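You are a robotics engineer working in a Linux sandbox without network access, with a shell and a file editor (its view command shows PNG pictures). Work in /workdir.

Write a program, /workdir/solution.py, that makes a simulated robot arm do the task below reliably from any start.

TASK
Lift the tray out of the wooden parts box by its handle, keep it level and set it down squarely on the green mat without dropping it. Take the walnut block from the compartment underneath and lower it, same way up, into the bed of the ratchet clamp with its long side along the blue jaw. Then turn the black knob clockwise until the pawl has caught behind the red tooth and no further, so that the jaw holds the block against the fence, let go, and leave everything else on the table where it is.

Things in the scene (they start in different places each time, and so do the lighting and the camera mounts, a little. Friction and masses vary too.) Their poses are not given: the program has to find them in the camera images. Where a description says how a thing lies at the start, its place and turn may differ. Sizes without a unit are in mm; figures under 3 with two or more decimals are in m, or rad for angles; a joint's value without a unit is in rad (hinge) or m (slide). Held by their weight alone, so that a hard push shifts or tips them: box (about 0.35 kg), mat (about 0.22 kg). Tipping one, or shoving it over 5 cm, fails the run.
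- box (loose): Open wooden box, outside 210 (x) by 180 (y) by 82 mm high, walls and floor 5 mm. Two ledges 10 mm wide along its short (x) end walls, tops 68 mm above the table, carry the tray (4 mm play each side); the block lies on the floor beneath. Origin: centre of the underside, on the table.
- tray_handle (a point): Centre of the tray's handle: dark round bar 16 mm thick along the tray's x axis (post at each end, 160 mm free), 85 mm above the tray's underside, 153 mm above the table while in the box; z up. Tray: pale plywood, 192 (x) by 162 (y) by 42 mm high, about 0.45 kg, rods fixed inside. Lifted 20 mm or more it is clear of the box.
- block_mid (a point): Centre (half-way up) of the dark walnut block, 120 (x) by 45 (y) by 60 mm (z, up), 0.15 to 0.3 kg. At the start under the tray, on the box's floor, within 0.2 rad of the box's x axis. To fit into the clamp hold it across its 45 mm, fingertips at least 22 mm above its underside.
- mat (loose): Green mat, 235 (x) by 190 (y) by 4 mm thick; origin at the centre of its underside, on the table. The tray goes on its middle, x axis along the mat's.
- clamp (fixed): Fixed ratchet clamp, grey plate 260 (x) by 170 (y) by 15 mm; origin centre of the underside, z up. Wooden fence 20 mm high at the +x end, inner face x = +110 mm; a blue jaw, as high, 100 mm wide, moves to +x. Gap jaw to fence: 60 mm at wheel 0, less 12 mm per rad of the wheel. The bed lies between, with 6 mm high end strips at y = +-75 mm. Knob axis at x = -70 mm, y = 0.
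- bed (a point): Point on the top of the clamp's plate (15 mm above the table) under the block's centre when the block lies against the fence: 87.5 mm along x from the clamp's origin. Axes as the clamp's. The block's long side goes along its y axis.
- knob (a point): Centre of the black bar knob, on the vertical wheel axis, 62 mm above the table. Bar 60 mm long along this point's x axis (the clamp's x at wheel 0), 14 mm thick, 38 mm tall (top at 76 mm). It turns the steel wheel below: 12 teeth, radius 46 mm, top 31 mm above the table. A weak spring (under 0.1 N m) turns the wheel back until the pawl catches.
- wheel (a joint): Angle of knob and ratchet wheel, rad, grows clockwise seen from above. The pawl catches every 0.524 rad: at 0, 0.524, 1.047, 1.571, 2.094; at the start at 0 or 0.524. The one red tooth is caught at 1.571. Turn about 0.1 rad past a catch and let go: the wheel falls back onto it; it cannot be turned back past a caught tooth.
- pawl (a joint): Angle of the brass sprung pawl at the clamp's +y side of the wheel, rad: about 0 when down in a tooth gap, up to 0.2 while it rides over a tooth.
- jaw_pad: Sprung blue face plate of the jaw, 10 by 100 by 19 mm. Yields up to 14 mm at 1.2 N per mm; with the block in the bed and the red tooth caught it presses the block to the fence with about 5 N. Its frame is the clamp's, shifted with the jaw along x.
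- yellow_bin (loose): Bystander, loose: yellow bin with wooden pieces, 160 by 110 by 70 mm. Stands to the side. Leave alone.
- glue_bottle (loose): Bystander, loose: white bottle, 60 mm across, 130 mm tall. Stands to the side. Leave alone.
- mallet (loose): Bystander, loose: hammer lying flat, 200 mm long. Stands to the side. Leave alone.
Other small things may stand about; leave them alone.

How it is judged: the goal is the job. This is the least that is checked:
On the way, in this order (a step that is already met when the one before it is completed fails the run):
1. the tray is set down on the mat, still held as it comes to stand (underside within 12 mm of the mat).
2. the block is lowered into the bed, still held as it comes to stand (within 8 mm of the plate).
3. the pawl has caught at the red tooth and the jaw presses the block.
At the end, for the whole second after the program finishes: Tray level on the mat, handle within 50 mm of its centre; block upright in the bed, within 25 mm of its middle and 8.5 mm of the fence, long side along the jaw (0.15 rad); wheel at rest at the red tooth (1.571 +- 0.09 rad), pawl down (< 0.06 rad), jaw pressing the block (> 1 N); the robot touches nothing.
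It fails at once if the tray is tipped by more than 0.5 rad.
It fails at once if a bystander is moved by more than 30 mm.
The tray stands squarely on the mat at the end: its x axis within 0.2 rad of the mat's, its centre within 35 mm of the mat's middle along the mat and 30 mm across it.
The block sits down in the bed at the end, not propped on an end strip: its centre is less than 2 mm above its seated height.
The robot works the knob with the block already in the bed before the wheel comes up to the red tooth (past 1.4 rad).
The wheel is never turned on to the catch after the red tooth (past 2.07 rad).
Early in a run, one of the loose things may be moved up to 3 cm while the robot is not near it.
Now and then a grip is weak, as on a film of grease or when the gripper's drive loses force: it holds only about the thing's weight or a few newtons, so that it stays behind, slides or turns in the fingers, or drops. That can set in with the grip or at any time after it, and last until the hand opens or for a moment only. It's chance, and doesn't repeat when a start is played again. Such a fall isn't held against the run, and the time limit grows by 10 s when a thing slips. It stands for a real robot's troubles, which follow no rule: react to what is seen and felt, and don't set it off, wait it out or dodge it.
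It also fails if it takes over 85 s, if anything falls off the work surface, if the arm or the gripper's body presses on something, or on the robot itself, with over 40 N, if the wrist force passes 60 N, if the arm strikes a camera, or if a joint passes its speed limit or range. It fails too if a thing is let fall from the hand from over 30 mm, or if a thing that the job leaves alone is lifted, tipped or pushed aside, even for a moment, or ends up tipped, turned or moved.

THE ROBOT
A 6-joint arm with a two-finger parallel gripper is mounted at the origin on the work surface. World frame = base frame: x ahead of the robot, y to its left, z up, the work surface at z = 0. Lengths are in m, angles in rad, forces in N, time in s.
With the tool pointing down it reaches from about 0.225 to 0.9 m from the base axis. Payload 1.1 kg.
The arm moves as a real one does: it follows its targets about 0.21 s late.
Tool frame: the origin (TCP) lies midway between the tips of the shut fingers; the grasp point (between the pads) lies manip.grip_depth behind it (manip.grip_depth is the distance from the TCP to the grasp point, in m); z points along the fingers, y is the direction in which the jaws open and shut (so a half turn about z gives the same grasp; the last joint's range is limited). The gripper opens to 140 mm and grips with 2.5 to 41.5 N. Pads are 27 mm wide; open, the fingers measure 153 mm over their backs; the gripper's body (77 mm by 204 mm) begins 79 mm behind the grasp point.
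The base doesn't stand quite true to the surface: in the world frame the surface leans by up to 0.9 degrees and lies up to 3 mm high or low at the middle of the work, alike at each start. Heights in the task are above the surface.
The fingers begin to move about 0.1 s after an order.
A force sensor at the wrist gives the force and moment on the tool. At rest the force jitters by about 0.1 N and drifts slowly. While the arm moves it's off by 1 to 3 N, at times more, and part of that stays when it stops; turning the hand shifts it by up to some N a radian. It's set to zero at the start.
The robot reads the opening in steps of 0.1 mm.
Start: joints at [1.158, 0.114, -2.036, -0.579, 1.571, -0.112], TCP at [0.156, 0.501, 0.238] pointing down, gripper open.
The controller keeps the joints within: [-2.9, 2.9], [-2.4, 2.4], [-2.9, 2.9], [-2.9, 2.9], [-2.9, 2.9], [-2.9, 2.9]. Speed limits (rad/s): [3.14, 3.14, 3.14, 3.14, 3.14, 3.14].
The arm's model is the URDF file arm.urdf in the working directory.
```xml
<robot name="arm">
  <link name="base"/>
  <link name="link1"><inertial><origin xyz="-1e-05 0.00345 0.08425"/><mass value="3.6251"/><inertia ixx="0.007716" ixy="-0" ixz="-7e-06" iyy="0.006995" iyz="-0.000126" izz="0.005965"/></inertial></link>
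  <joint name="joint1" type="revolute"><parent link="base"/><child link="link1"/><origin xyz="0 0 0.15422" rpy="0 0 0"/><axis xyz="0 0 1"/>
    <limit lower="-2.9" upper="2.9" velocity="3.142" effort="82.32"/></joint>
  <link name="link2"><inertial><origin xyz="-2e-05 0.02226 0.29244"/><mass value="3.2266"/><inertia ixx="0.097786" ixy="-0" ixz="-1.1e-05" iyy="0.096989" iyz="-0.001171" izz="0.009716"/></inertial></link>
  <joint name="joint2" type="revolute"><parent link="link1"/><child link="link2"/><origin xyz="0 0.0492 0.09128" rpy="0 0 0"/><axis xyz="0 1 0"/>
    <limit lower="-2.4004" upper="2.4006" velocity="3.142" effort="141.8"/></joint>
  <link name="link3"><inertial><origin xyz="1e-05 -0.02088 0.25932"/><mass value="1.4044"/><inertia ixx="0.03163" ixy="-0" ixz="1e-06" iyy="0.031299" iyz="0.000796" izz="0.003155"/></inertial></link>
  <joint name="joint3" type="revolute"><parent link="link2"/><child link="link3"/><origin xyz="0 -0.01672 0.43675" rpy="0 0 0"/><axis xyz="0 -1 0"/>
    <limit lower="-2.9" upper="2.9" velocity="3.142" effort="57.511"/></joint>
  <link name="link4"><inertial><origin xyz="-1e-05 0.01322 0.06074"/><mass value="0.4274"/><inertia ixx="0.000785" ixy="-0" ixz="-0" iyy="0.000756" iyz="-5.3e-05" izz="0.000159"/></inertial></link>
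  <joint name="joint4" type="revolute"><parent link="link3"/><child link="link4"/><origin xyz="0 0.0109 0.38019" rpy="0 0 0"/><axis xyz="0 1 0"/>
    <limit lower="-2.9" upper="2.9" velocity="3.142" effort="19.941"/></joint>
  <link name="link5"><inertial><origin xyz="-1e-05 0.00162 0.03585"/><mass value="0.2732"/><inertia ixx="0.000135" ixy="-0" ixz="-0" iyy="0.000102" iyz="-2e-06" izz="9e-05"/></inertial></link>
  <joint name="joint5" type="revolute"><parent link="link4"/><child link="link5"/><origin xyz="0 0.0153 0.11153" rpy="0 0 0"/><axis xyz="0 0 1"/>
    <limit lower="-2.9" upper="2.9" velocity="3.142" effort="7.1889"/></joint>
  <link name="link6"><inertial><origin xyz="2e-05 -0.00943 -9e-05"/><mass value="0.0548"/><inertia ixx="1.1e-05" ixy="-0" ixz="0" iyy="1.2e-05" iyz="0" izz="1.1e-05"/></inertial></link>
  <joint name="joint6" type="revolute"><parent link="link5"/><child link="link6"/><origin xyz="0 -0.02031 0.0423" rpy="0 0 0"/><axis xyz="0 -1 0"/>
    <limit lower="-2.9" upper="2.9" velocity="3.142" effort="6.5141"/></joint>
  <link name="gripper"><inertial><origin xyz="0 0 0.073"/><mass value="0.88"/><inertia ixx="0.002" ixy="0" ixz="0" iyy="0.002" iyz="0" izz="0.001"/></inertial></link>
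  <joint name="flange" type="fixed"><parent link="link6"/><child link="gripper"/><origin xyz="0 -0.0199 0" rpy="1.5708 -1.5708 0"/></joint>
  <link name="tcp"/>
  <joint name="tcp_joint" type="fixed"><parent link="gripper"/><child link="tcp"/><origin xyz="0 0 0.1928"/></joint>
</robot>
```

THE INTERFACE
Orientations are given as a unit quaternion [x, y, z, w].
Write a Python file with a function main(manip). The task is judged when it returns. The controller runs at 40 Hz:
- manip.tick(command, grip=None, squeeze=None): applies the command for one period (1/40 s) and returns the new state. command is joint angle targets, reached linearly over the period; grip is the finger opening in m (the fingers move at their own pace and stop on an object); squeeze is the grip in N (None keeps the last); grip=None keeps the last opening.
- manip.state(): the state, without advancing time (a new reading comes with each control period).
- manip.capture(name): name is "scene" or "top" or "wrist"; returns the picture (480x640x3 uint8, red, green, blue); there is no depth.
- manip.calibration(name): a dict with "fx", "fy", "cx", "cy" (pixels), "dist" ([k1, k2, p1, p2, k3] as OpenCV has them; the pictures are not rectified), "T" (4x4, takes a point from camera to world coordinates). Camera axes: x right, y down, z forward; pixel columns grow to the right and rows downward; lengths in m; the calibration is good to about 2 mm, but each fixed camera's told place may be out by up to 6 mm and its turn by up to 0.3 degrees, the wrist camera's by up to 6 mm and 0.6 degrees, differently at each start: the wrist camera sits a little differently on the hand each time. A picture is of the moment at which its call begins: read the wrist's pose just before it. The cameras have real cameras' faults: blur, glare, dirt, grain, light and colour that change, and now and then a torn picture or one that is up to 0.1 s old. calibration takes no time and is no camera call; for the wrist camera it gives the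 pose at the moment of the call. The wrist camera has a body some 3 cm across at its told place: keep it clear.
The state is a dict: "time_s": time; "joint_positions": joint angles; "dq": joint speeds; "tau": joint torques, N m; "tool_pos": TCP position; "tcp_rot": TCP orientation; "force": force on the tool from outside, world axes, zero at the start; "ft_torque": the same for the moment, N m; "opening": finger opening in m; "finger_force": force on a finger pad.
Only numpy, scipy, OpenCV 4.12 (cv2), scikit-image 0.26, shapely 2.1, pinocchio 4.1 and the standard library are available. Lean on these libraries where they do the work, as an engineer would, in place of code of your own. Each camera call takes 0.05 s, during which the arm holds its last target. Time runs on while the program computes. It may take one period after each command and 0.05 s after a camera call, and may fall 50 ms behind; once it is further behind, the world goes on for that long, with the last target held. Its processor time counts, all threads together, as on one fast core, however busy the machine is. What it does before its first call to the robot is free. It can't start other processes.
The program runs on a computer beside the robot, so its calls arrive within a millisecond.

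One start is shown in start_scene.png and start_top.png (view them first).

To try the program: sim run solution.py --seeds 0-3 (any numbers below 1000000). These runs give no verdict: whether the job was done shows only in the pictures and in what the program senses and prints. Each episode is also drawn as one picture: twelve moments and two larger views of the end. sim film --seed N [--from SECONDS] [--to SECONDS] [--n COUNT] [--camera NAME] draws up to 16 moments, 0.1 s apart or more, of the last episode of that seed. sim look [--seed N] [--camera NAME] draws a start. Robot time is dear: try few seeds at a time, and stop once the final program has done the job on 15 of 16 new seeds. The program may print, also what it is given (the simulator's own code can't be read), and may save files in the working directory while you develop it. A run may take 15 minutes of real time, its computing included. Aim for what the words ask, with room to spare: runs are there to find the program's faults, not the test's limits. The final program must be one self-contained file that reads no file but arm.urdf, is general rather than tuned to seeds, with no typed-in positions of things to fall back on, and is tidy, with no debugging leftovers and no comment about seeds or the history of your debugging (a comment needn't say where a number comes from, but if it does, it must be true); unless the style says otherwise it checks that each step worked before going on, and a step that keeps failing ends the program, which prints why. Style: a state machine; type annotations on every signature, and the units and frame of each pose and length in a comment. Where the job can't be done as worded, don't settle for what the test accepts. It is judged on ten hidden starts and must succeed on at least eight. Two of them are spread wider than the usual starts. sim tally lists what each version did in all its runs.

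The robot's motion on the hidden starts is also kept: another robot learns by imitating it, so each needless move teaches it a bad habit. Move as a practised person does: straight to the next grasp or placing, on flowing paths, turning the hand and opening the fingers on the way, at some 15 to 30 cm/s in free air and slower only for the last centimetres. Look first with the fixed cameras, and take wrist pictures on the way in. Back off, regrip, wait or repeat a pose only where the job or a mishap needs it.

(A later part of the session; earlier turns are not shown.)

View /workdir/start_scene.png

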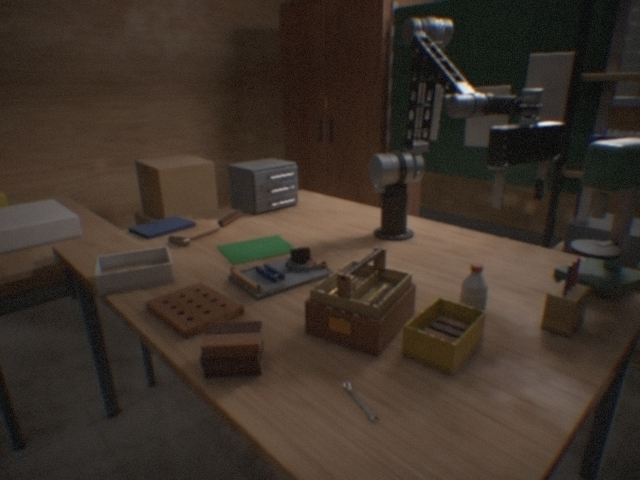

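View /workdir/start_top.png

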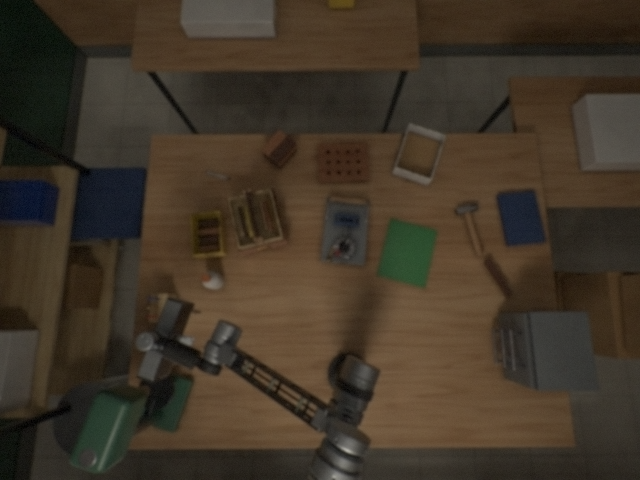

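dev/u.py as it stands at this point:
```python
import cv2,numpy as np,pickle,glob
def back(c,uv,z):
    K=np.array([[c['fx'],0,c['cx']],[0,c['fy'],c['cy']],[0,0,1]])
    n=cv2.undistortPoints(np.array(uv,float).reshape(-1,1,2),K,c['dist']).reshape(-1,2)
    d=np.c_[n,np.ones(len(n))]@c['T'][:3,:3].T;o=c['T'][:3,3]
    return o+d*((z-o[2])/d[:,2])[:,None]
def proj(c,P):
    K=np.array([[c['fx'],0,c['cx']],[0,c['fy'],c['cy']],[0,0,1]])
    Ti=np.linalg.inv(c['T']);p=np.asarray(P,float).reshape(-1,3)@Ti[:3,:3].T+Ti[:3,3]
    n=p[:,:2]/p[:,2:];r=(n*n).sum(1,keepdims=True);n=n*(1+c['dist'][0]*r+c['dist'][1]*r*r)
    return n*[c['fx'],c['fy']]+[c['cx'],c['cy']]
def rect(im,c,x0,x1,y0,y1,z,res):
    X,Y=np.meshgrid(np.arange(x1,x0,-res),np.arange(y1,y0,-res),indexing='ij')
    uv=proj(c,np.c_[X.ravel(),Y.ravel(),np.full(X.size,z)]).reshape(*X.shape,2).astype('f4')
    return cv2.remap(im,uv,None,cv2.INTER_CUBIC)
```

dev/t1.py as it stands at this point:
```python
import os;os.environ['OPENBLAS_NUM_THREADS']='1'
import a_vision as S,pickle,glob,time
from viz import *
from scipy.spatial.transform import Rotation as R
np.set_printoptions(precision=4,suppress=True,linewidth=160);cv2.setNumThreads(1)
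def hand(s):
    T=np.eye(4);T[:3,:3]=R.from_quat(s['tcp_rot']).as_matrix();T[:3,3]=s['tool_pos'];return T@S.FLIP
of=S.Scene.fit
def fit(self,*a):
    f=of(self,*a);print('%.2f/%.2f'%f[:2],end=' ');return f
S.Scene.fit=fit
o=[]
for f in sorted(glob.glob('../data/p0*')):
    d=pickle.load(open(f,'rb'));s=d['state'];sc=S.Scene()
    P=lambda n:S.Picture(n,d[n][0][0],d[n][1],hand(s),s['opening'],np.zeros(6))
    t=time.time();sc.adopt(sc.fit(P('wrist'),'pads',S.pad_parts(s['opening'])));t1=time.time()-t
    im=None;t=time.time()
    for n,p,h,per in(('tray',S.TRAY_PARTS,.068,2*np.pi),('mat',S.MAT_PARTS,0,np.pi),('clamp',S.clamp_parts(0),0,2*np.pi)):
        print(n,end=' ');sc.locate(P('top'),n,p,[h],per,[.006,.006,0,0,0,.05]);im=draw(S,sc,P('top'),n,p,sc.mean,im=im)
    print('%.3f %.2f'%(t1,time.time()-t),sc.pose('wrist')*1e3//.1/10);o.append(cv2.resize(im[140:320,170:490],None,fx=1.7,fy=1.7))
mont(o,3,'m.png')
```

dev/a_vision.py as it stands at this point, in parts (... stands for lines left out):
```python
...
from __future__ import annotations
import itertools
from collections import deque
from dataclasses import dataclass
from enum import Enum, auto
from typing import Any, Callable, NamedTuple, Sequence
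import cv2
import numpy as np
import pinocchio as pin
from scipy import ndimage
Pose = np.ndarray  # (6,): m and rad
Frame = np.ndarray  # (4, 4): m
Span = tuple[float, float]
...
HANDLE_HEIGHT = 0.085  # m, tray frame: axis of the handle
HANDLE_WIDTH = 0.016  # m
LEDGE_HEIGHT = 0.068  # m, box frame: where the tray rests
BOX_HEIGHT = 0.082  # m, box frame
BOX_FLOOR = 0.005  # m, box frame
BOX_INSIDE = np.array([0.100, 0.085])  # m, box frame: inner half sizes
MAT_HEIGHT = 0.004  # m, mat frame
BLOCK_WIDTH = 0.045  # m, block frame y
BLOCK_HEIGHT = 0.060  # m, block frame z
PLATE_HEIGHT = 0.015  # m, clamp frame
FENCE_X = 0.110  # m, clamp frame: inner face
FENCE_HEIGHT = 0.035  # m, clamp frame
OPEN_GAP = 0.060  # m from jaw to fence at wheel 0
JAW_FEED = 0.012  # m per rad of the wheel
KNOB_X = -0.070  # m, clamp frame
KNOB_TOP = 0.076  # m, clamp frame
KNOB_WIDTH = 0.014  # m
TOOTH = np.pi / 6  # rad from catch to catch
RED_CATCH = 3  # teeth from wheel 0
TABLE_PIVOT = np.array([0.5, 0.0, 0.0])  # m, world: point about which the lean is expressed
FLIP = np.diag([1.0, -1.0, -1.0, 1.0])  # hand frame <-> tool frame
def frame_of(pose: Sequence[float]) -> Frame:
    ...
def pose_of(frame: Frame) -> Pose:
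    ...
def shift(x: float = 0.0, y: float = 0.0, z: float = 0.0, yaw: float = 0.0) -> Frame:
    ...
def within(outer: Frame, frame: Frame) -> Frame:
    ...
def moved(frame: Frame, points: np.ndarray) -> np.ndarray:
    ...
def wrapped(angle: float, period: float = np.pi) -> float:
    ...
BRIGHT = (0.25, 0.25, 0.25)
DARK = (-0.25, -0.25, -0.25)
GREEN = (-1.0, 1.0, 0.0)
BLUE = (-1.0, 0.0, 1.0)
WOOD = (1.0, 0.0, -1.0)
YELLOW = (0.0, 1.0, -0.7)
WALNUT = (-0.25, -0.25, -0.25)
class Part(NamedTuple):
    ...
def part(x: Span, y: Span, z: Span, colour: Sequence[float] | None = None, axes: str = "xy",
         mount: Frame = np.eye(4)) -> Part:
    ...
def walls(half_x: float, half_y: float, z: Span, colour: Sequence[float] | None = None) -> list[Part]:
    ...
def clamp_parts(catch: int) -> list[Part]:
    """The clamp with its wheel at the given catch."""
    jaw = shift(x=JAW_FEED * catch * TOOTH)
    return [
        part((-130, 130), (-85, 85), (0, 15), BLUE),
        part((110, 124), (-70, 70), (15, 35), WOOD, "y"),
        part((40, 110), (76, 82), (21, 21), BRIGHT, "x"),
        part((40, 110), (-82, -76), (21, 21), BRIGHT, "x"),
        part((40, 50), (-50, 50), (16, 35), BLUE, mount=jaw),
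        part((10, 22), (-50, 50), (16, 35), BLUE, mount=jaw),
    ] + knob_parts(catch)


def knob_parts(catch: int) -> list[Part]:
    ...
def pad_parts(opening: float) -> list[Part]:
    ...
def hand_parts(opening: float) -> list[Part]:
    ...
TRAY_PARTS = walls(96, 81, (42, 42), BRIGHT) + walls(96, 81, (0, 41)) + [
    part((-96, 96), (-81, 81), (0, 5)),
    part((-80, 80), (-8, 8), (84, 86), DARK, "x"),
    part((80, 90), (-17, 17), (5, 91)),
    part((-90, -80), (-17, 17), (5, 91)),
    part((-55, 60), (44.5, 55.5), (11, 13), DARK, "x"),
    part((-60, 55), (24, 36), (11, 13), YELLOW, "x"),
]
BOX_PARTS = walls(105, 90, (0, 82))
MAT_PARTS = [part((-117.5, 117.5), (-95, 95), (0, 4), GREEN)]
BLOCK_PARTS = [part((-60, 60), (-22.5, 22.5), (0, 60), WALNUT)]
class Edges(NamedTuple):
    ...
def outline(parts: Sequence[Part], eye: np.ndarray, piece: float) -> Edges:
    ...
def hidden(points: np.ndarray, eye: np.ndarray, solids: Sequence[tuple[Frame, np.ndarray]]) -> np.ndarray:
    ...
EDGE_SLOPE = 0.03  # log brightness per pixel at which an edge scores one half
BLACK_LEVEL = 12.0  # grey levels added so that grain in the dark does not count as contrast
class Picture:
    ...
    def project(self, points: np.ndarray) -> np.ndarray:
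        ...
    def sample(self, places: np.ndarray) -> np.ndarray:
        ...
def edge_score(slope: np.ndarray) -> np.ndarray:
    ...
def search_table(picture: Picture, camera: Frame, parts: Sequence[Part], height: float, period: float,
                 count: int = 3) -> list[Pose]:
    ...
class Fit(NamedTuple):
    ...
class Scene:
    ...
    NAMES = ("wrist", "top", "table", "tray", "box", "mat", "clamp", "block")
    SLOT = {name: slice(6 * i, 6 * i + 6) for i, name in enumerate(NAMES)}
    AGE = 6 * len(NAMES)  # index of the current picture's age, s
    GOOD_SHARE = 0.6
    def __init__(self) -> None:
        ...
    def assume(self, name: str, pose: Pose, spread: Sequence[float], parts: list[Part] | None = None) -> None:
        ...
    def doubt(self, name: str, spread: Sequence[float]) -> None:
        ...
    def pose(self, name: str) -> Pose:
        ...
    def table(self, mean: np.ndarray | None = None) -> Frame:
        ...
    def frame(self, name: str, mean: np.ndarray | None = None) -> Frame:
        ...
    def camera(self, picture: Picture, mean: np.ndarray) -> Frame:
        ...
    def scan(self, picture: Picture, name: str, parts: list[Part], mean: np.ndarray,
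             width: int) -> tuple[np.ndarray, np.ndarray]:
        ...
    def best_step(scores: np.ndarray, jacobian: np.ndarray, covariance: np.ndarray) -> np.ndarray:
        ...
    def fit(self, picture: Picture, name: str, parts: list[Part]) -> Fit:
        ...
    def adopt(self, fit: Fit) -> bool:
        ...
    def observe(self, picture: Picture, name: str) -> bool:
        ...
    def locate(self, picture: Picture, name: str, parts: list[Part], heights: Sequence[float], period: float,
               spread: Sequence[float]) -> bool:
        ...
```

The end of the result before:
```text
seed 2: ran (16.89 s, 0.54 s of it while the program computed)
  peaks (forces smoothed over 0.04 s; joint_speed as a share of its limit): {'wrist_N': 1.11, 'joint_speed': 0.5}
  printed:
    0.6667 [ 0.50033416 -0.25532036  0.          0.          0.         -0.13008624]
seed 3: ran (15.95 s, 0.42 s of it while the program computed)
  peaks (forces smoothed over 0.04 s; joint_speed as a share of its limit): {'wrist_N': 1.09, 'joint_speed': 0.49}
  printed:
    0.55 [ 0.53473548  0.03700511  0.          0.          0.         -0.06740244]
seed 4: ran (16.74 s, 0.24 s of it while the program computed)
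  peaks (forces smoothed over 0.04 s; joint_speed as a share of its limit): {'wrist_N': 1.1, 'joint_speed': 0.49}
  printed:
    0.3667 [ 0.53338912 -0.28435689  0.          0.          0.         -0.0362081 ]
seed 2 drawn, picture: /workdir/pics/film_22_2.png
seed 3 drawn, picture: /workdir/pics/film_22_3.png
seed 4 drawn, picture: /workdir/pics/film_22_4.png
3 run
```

```bash
cd /workdir/dev; cat > t3.py <<'E'
exec(open('t1.py').read().split('of=S.Scene')[0])
from u import rect
o=[];res=[];o2=[]
for f in sorted(glob.glob('../data/cal*')):
    c,ps=pickle.load(open(f,'rb'));ps=[S.Picture(**p) for p in ps];best=None
    for k in (0,1):
        sc=S.Scene();sc.GOOD_SHARE=.3;sc.assume('clamp',c,[.01,.01,0,0,0,.05],S.clamp_parts(k))
        for it in range(6):
            sc.assume('wrist',sc.pose('wrist'),np.array([.003]*3+[.006]*3));sc.assume('table',sc.pose('table'),[0,0,.002,.009,.009,0]);sc.assume('clamp',sc.pose('clamp'),[.01,.01,0,0,0,.05])
            sh=[]
            for p in ps[2:]:
                p.twist*=0;ft=sc.fit(p,'clamp',sc.parts['clamp']);sc.adopt(ft);sh.append(ft.share)
        if best is None or np.mean(sh)>best[0]:best=np.mean(sh),sc,k,sh
    _,sc,k,sh=best;print(k,np.round(sh,2),sc.pose('wrist'),sc.pose('table'),sc.frame('clamp')[:3,3])
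    res.append((sc.pose('wrist'),[vars(p) for p in ps]))
    for p in (ps[2],ps[3]):
        o.append(cv2.resize(draw(S,sc,p,'clamp',sc.parts['clamp'],sc.mean)[:360,100:540],None,fx=2,fy=2))
    p=ps[2];cc=dict(p.calibration);cc['T']=S.within(sc.frame('clamp'),sc.camera(p,sc.mean))
    o2+=[np.ascontiguousarray(rect(p.pixels,cc,-.14,.14,-.1,.1,z,.0004)[...,::-1]) for z in(.035,.021,.076)]
pickle.dump(res,open('../data/truth.pkl','wb'))
mont(o[:4],2,'m.png');mont(o2[:6],3,'m2.png')
E
python t3.py
```

View /workdir/dev/m.png

View /workdir/dev/m2.png

```text
0 [0.66 0.71 0.72 0.65 0.77 0.62 0.74] [ 0.0026  0.0042 -0.0027  0.0113  0.0007 -0.0101] [-0.      0.      0.0026 -0.0031 -0.0207  0.    ] [0.5417 0.0409 0.0033]
1 [0.7  0.79 0.8  0.8  0.72 0.76 0.68] [ 0.0011  0.0029 -0.0026  0.0049 -0.0018  0.0101] [-0.      0.      0.0041 -0.0015  0.0101  0.    ] [ 0.5361 -0.2883  0.0042]
1 [0.75 0.78 0.83 0.81 0.73 0.81 0.64] [-0.0003 -0.0036 -0.0016  0.0021 -0.0048  0.0058] [ 0.      0.      0.0027 -0.0033  0.0075  0.    ] [ 0.4929 -0.2549  0.0036]
```

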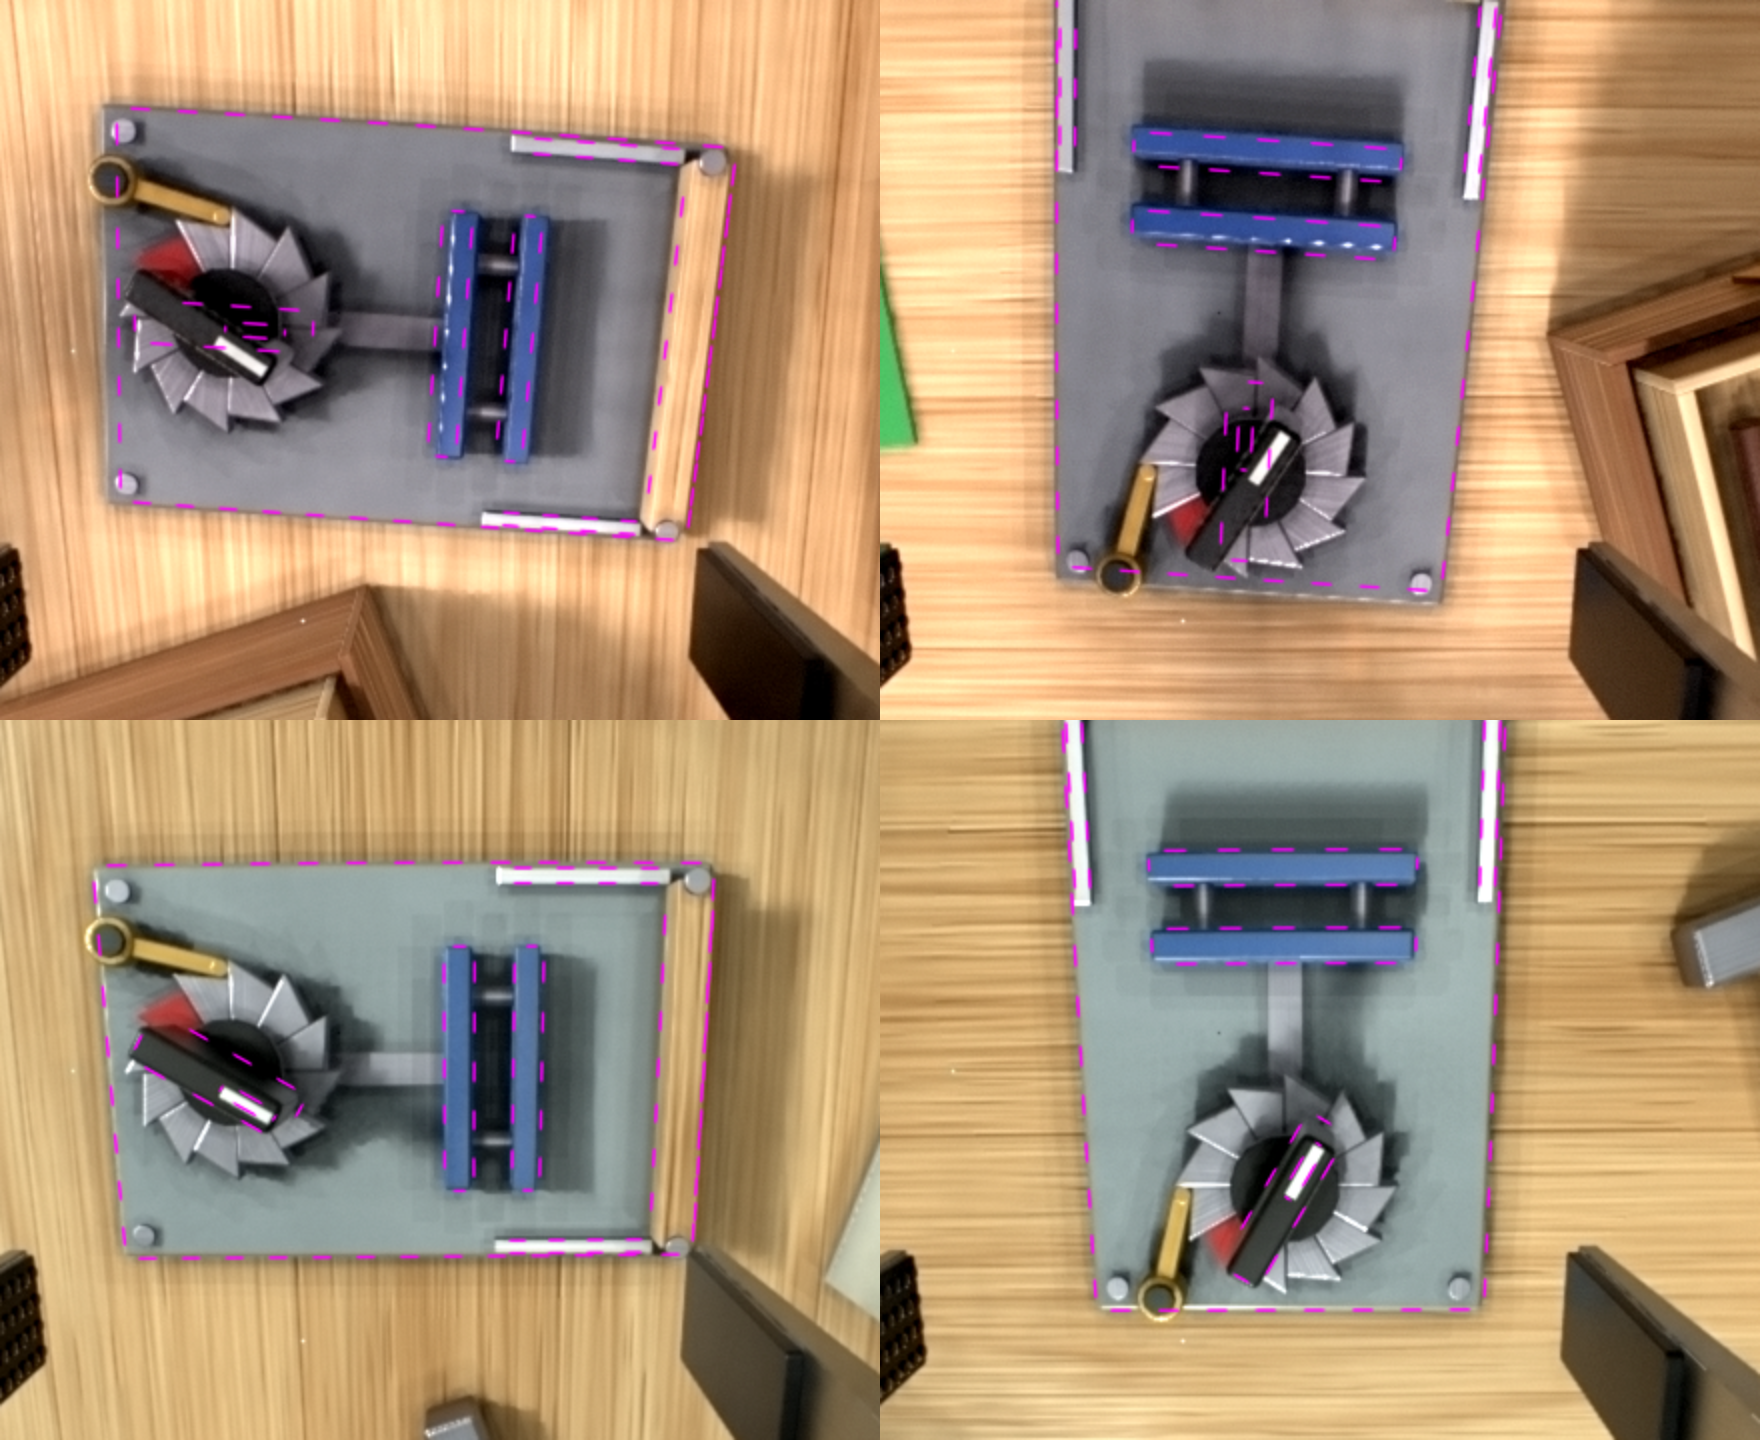

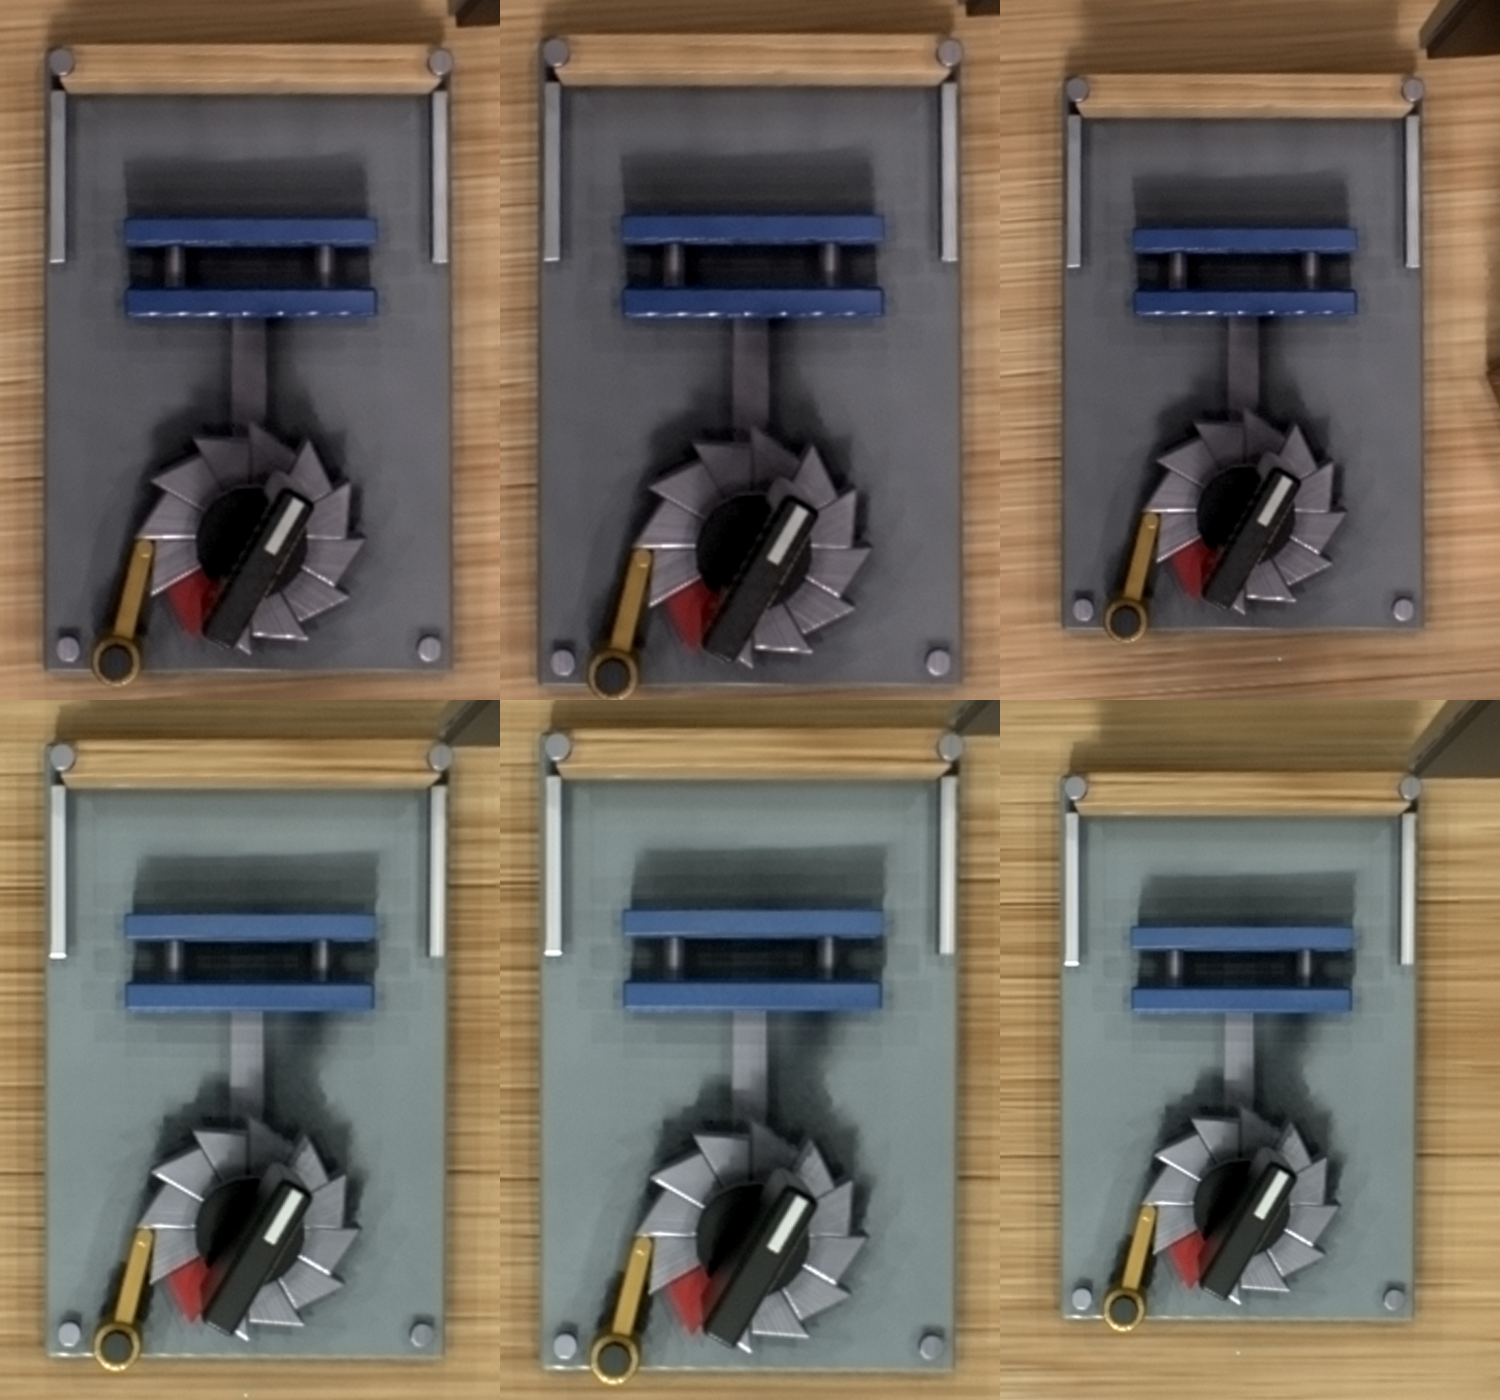

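```bash
cd /workdir/dev; sed -i 's/part((110, 124), (-70, 70)/part((110, 122), (-70, 70)/; s/(40, 110), (76, 82)/(40, 110), (75, 81)/; s/(40, 110), (-82, -76)/(40, 110), (-81, -75)/; s/part((10, 22), (-50/part((12, 22), (-50/' a_vision.py; cat > t4.py <<'E'
exec(open('t1.py').read().split('of=S.Scene')[0])
import collections
last={}
oe=S.Edges
def E(*a):
    last['e']=oe(*a);return last['e']
S.Edges=E
def peaks(s,w):
    i=s[:,1:-1].argmax(1);r=np.arange(len(s));l,t,g=s[r,i],s[r,i+1],s[r,i+2]
    return i+1-w+np.clip(.5*(g-l)/np.maximum(2*t-l-g,1e-6),-.5,.5),t
acc=collections.defaultdict(list);res=[]
for f in sorted(glob.glob('../data/cal*')):
    c,ps=pickle.load(open(f,'rb'));ps=[S.Picture(**p) for p in ps]
    sc=S.Scene();sc.assume('clamp',c,[.01,.01,0,0,0,.05],S.clamp_parts(1));C=sc.covariance.copy();m0=sc.mean.copy()
    sc.mean=sc.fit(ps[2],'clamp',sc.parts['clamp']).mean
    for w,tol in[(14,8),(12,6),(10,4),(8,3),(6,2),(5,1.5),(4,1),(4,1),(4,1)]:
        Js=[];rs=[];ts=[];es=[]
        for p in ps[2:]:
            p.twist*=0;s,J=sc.scan(p,'clamp',sc.parts['clamp'],sc.mean,w);r,t=peaks(s,w);Js.append(J);rs.append(r);ts.append(t);es.append(last['e'])
        J=np.vstack(Js);r=np.hstack(rs);t=np.hstack(ts);W=np.maximum(t,0)/(1+(r/tol)**2)
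        sc.mean=m0+np.linalg.solve(np.eye(len(m0))+C@(J.T*W)@J,C@(J.T*W)@(r+J@(sc.mean-m0)))
    print([round(np.mean(abs(r)<1.2),2) for r in rs],sc.pose('wrist'),sc.pose('table'),sc.frame('clamp')[:3,3])
    for e,r,t,J in zip(es,rs,ts,Js):
        for m,re,a,b,j in zip(e.middle,e.reach,r,t,J):
            u=re/np.linalg.norm(re);acc[tuple(((m-u*(m@u))*1e3).round(0)+0)+tuple(u.round(1)[:2])].append((a,b))
    res.append((sc.pose('wrist'),[vars(p) for p in ps]))
for k,v in sorted(acc.items()):v=np.array(v);print(np.array(k),len(v),np.median(v,0),np.subtract(*np.percentile(v[:,0],[75,25])).round(1))
pickle.dump(res,open('../data/truth.pkl','wb'))
# fingers rectified on their inner planes
from u import proj
o=[]
for w,ps in res:
    cc=dict(ps[0]['calibration']);cc['T']=S.within(ps[0]['hand'],cc['T'])@S.frame_of(w)
    im=np.mean([p['pixels'] for p in ps if p['camera']=='wrist'],0).astype('uint8');row=[]
    for sg in(-1,1):
        X,Z=np.meshgrid(np.arange(25,-25,-.125),np.arange(-10,70,.125),indexing='ij')
        uv=proj(cc,np.c_[X.ravel(),np.full(X.size,sg*69.84),Z.ravel()]/1e3).reshape(*X.shape,2).astype('f4')
        r=cv2.remap(im,uv,None,cv2.INTER_CUBIC)[...,::-1].copy();g=r.mean(2);o.append(r)
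        gz=np.gradient(cv2.GaussianBlur(g,(0,0),3),axis=1);gx=np.gradient(cv2.GaussianBlur(g,(0,0),3),axis=0)
        print(sg,'tip',[Z[0,gz[a:a+60,:200].mean(0).argmin()] for a in(130,210)],'rear',[X[250+gx[250:,a:a+40].mean(1).argmax(),0] for a in(150,300,450)],'front',[X[gx[:130,a:a+40].mean(1).argmin(),0] for a in(150,300,450)])
mont(o,2,'m.png')
E
python t4.py | sed 's/np.float64//g'
```

View /workdir/dev/m.png

```text
[(0.5), (0.51), (0.41), (0.5), (0.39), (0.55), (0.43)] [-0.0004  0.      0.0036  0.0037  0.005   0.0026] [-0.     -0.      0.0022  0.0093  0.0022  0.    ] [0.5376 0.0415 0.0025]
[(0.61), (0.66), (0.53), (0.66), (0.6), (0.64), (0.64)] [ 0.0006  0.0024 -0.0016  0.0043  0.0008  0.0037] [-0.      0.      0.0038 -0.0015  0.0022  0.    ] [ 0.5362 -0.2883  0.0041]
[(0.64), (0.55), (0.6), (0.68), (0.5), (0.73), (0.57)] [ 0.0001 -0.0038 -0.0006  0.0018 -0.0039  0.0003] [-0.      0.      0.003  -0.0042  0.0008 -0.    ] [ 0.493  -0.2551  0.0041]
[-130.    0.   15.    0.    1.] 137 [-0.4644  0.7345] 0.5
[-78.   45.   76.    0.5   0.9] 21 [0.1145 0.8124] 0.8
[-49.   28.   76.    0.5   0.9] 21 [1.8057 0.904 ] 0.5
[-30.   17.   76.    0.5   0.9] 21 [0.2668 0.9082] 0.5
[-27.   15.   38.    0.5   0.9] 19 [-2.9949  0.5619] 2.9
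[-27.   15.   76.    0.5   0.9] 2 [1.7698 0.8044] 0.3
[-21.  -36.   38.    0.9  -0.5] 6 [0.6384 0.7319] 0.3
[-21.  -36.   76.    0.9  -0.5] 36 [0.5108 0.8253] 0.7
[-19.  -32.   76.    0.9  -0.5] 21 [-0.2815  0.9281] 0.6
[-16.  -28.   76.    0.9  -0.5] 21 [0.8884 0.9185] 0.7
[-14.  -24.   38.    0.9  -0.5] 26 [-2.1453  0.5728] 5.2
[-14.  -24.   76.    0.9  -0.5] 16 [-0.9596  0.6466] 4.7
[  0. -85.  15.   1.   0.] 208 [1.4204 0.7215] 0.8
[  0. -81.  21.   1.   0.] 63 [-0.3367  0.8604] 0.4
[  0. -75.  21.   1.   0.] 63 [0.9318 0.8566] 0.7
[  0. -50.  35.   1.   0.] 42 [-0.0406  0.7137] 0.5
[ 0. 50. 16.  1.  0.] 6 [0.4061 0.711 ] 0.4
[ 0. 50. 35.  1.  0.] 36 [-0.2625  0.7411] 0.4
[ 0. 75. 21.  1.  0.] 62 [0.8662 0.8631] 0.4
[ 0. 81. 21.  1.  0.] 62 [-0.4776  0.7951] 0.4
[ 0. 85. 15.  1.  0.] 201 [1.1527 0.7026] 1.6
[18.  0. 16.  0.  1.] 64 [0.7519 0.7469] 1.7
[18.  0. 35.  0.  1.] 20 [-0.3901  0.7255] 0.4
[28.  0. 16.  0.  1.] 8 [0.286  0.7142] 1.2
[28.  0. 35.  0.  1.] 76 [-0.6783  0.7312] 1.0
[46.  0. 16.  0.  1.] 84 [-0.141   0.7158] 5.8
[56.  0. 35.  0.  1.] 84 [-0.3353  0.7009] 0.7
[110.   0.  15.   0.   1.] 114 [-2.0933  0.6541] 1.2
[122.   0.  35.   0.   1.] 108 [1.7008 0.4663] 2.5
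[130.   0.  15.   0.   1.] 124 [-0.7429  0.7204] 2.5
-1 tip [(0.5), (0.5)] rear [(-12.5), (-12.625), (-12.625)] front [(16.375), (19.125), (19.75)]
1 tip [(2.625), (2.75)] rear [(-11.375), (-11.375), (-11.375)] front [(16.625), (17.375), (17.875)]
-1 tip [(-0.5), (-0.375)] rear [(-12.0), (-12.0), (-12.0)] front [(16.875), (19.5), (20.125)]
1 tip [(0.75), (0.75)] rear [(-11.875), (-11.875), (-12.0)] front [(16.375), (17.0), (17.375)]
-1 tip [(0.125), (-0.125)] rear [(-13.25), (-13.375), (-13.375)] front [(16.5), (19.25), (20.0)]
1 tip [(2.625), (2.75)] rear [(-10.875), (-11.0), (-11.0)] front [(17.25), (18.0), (18.5)]
```

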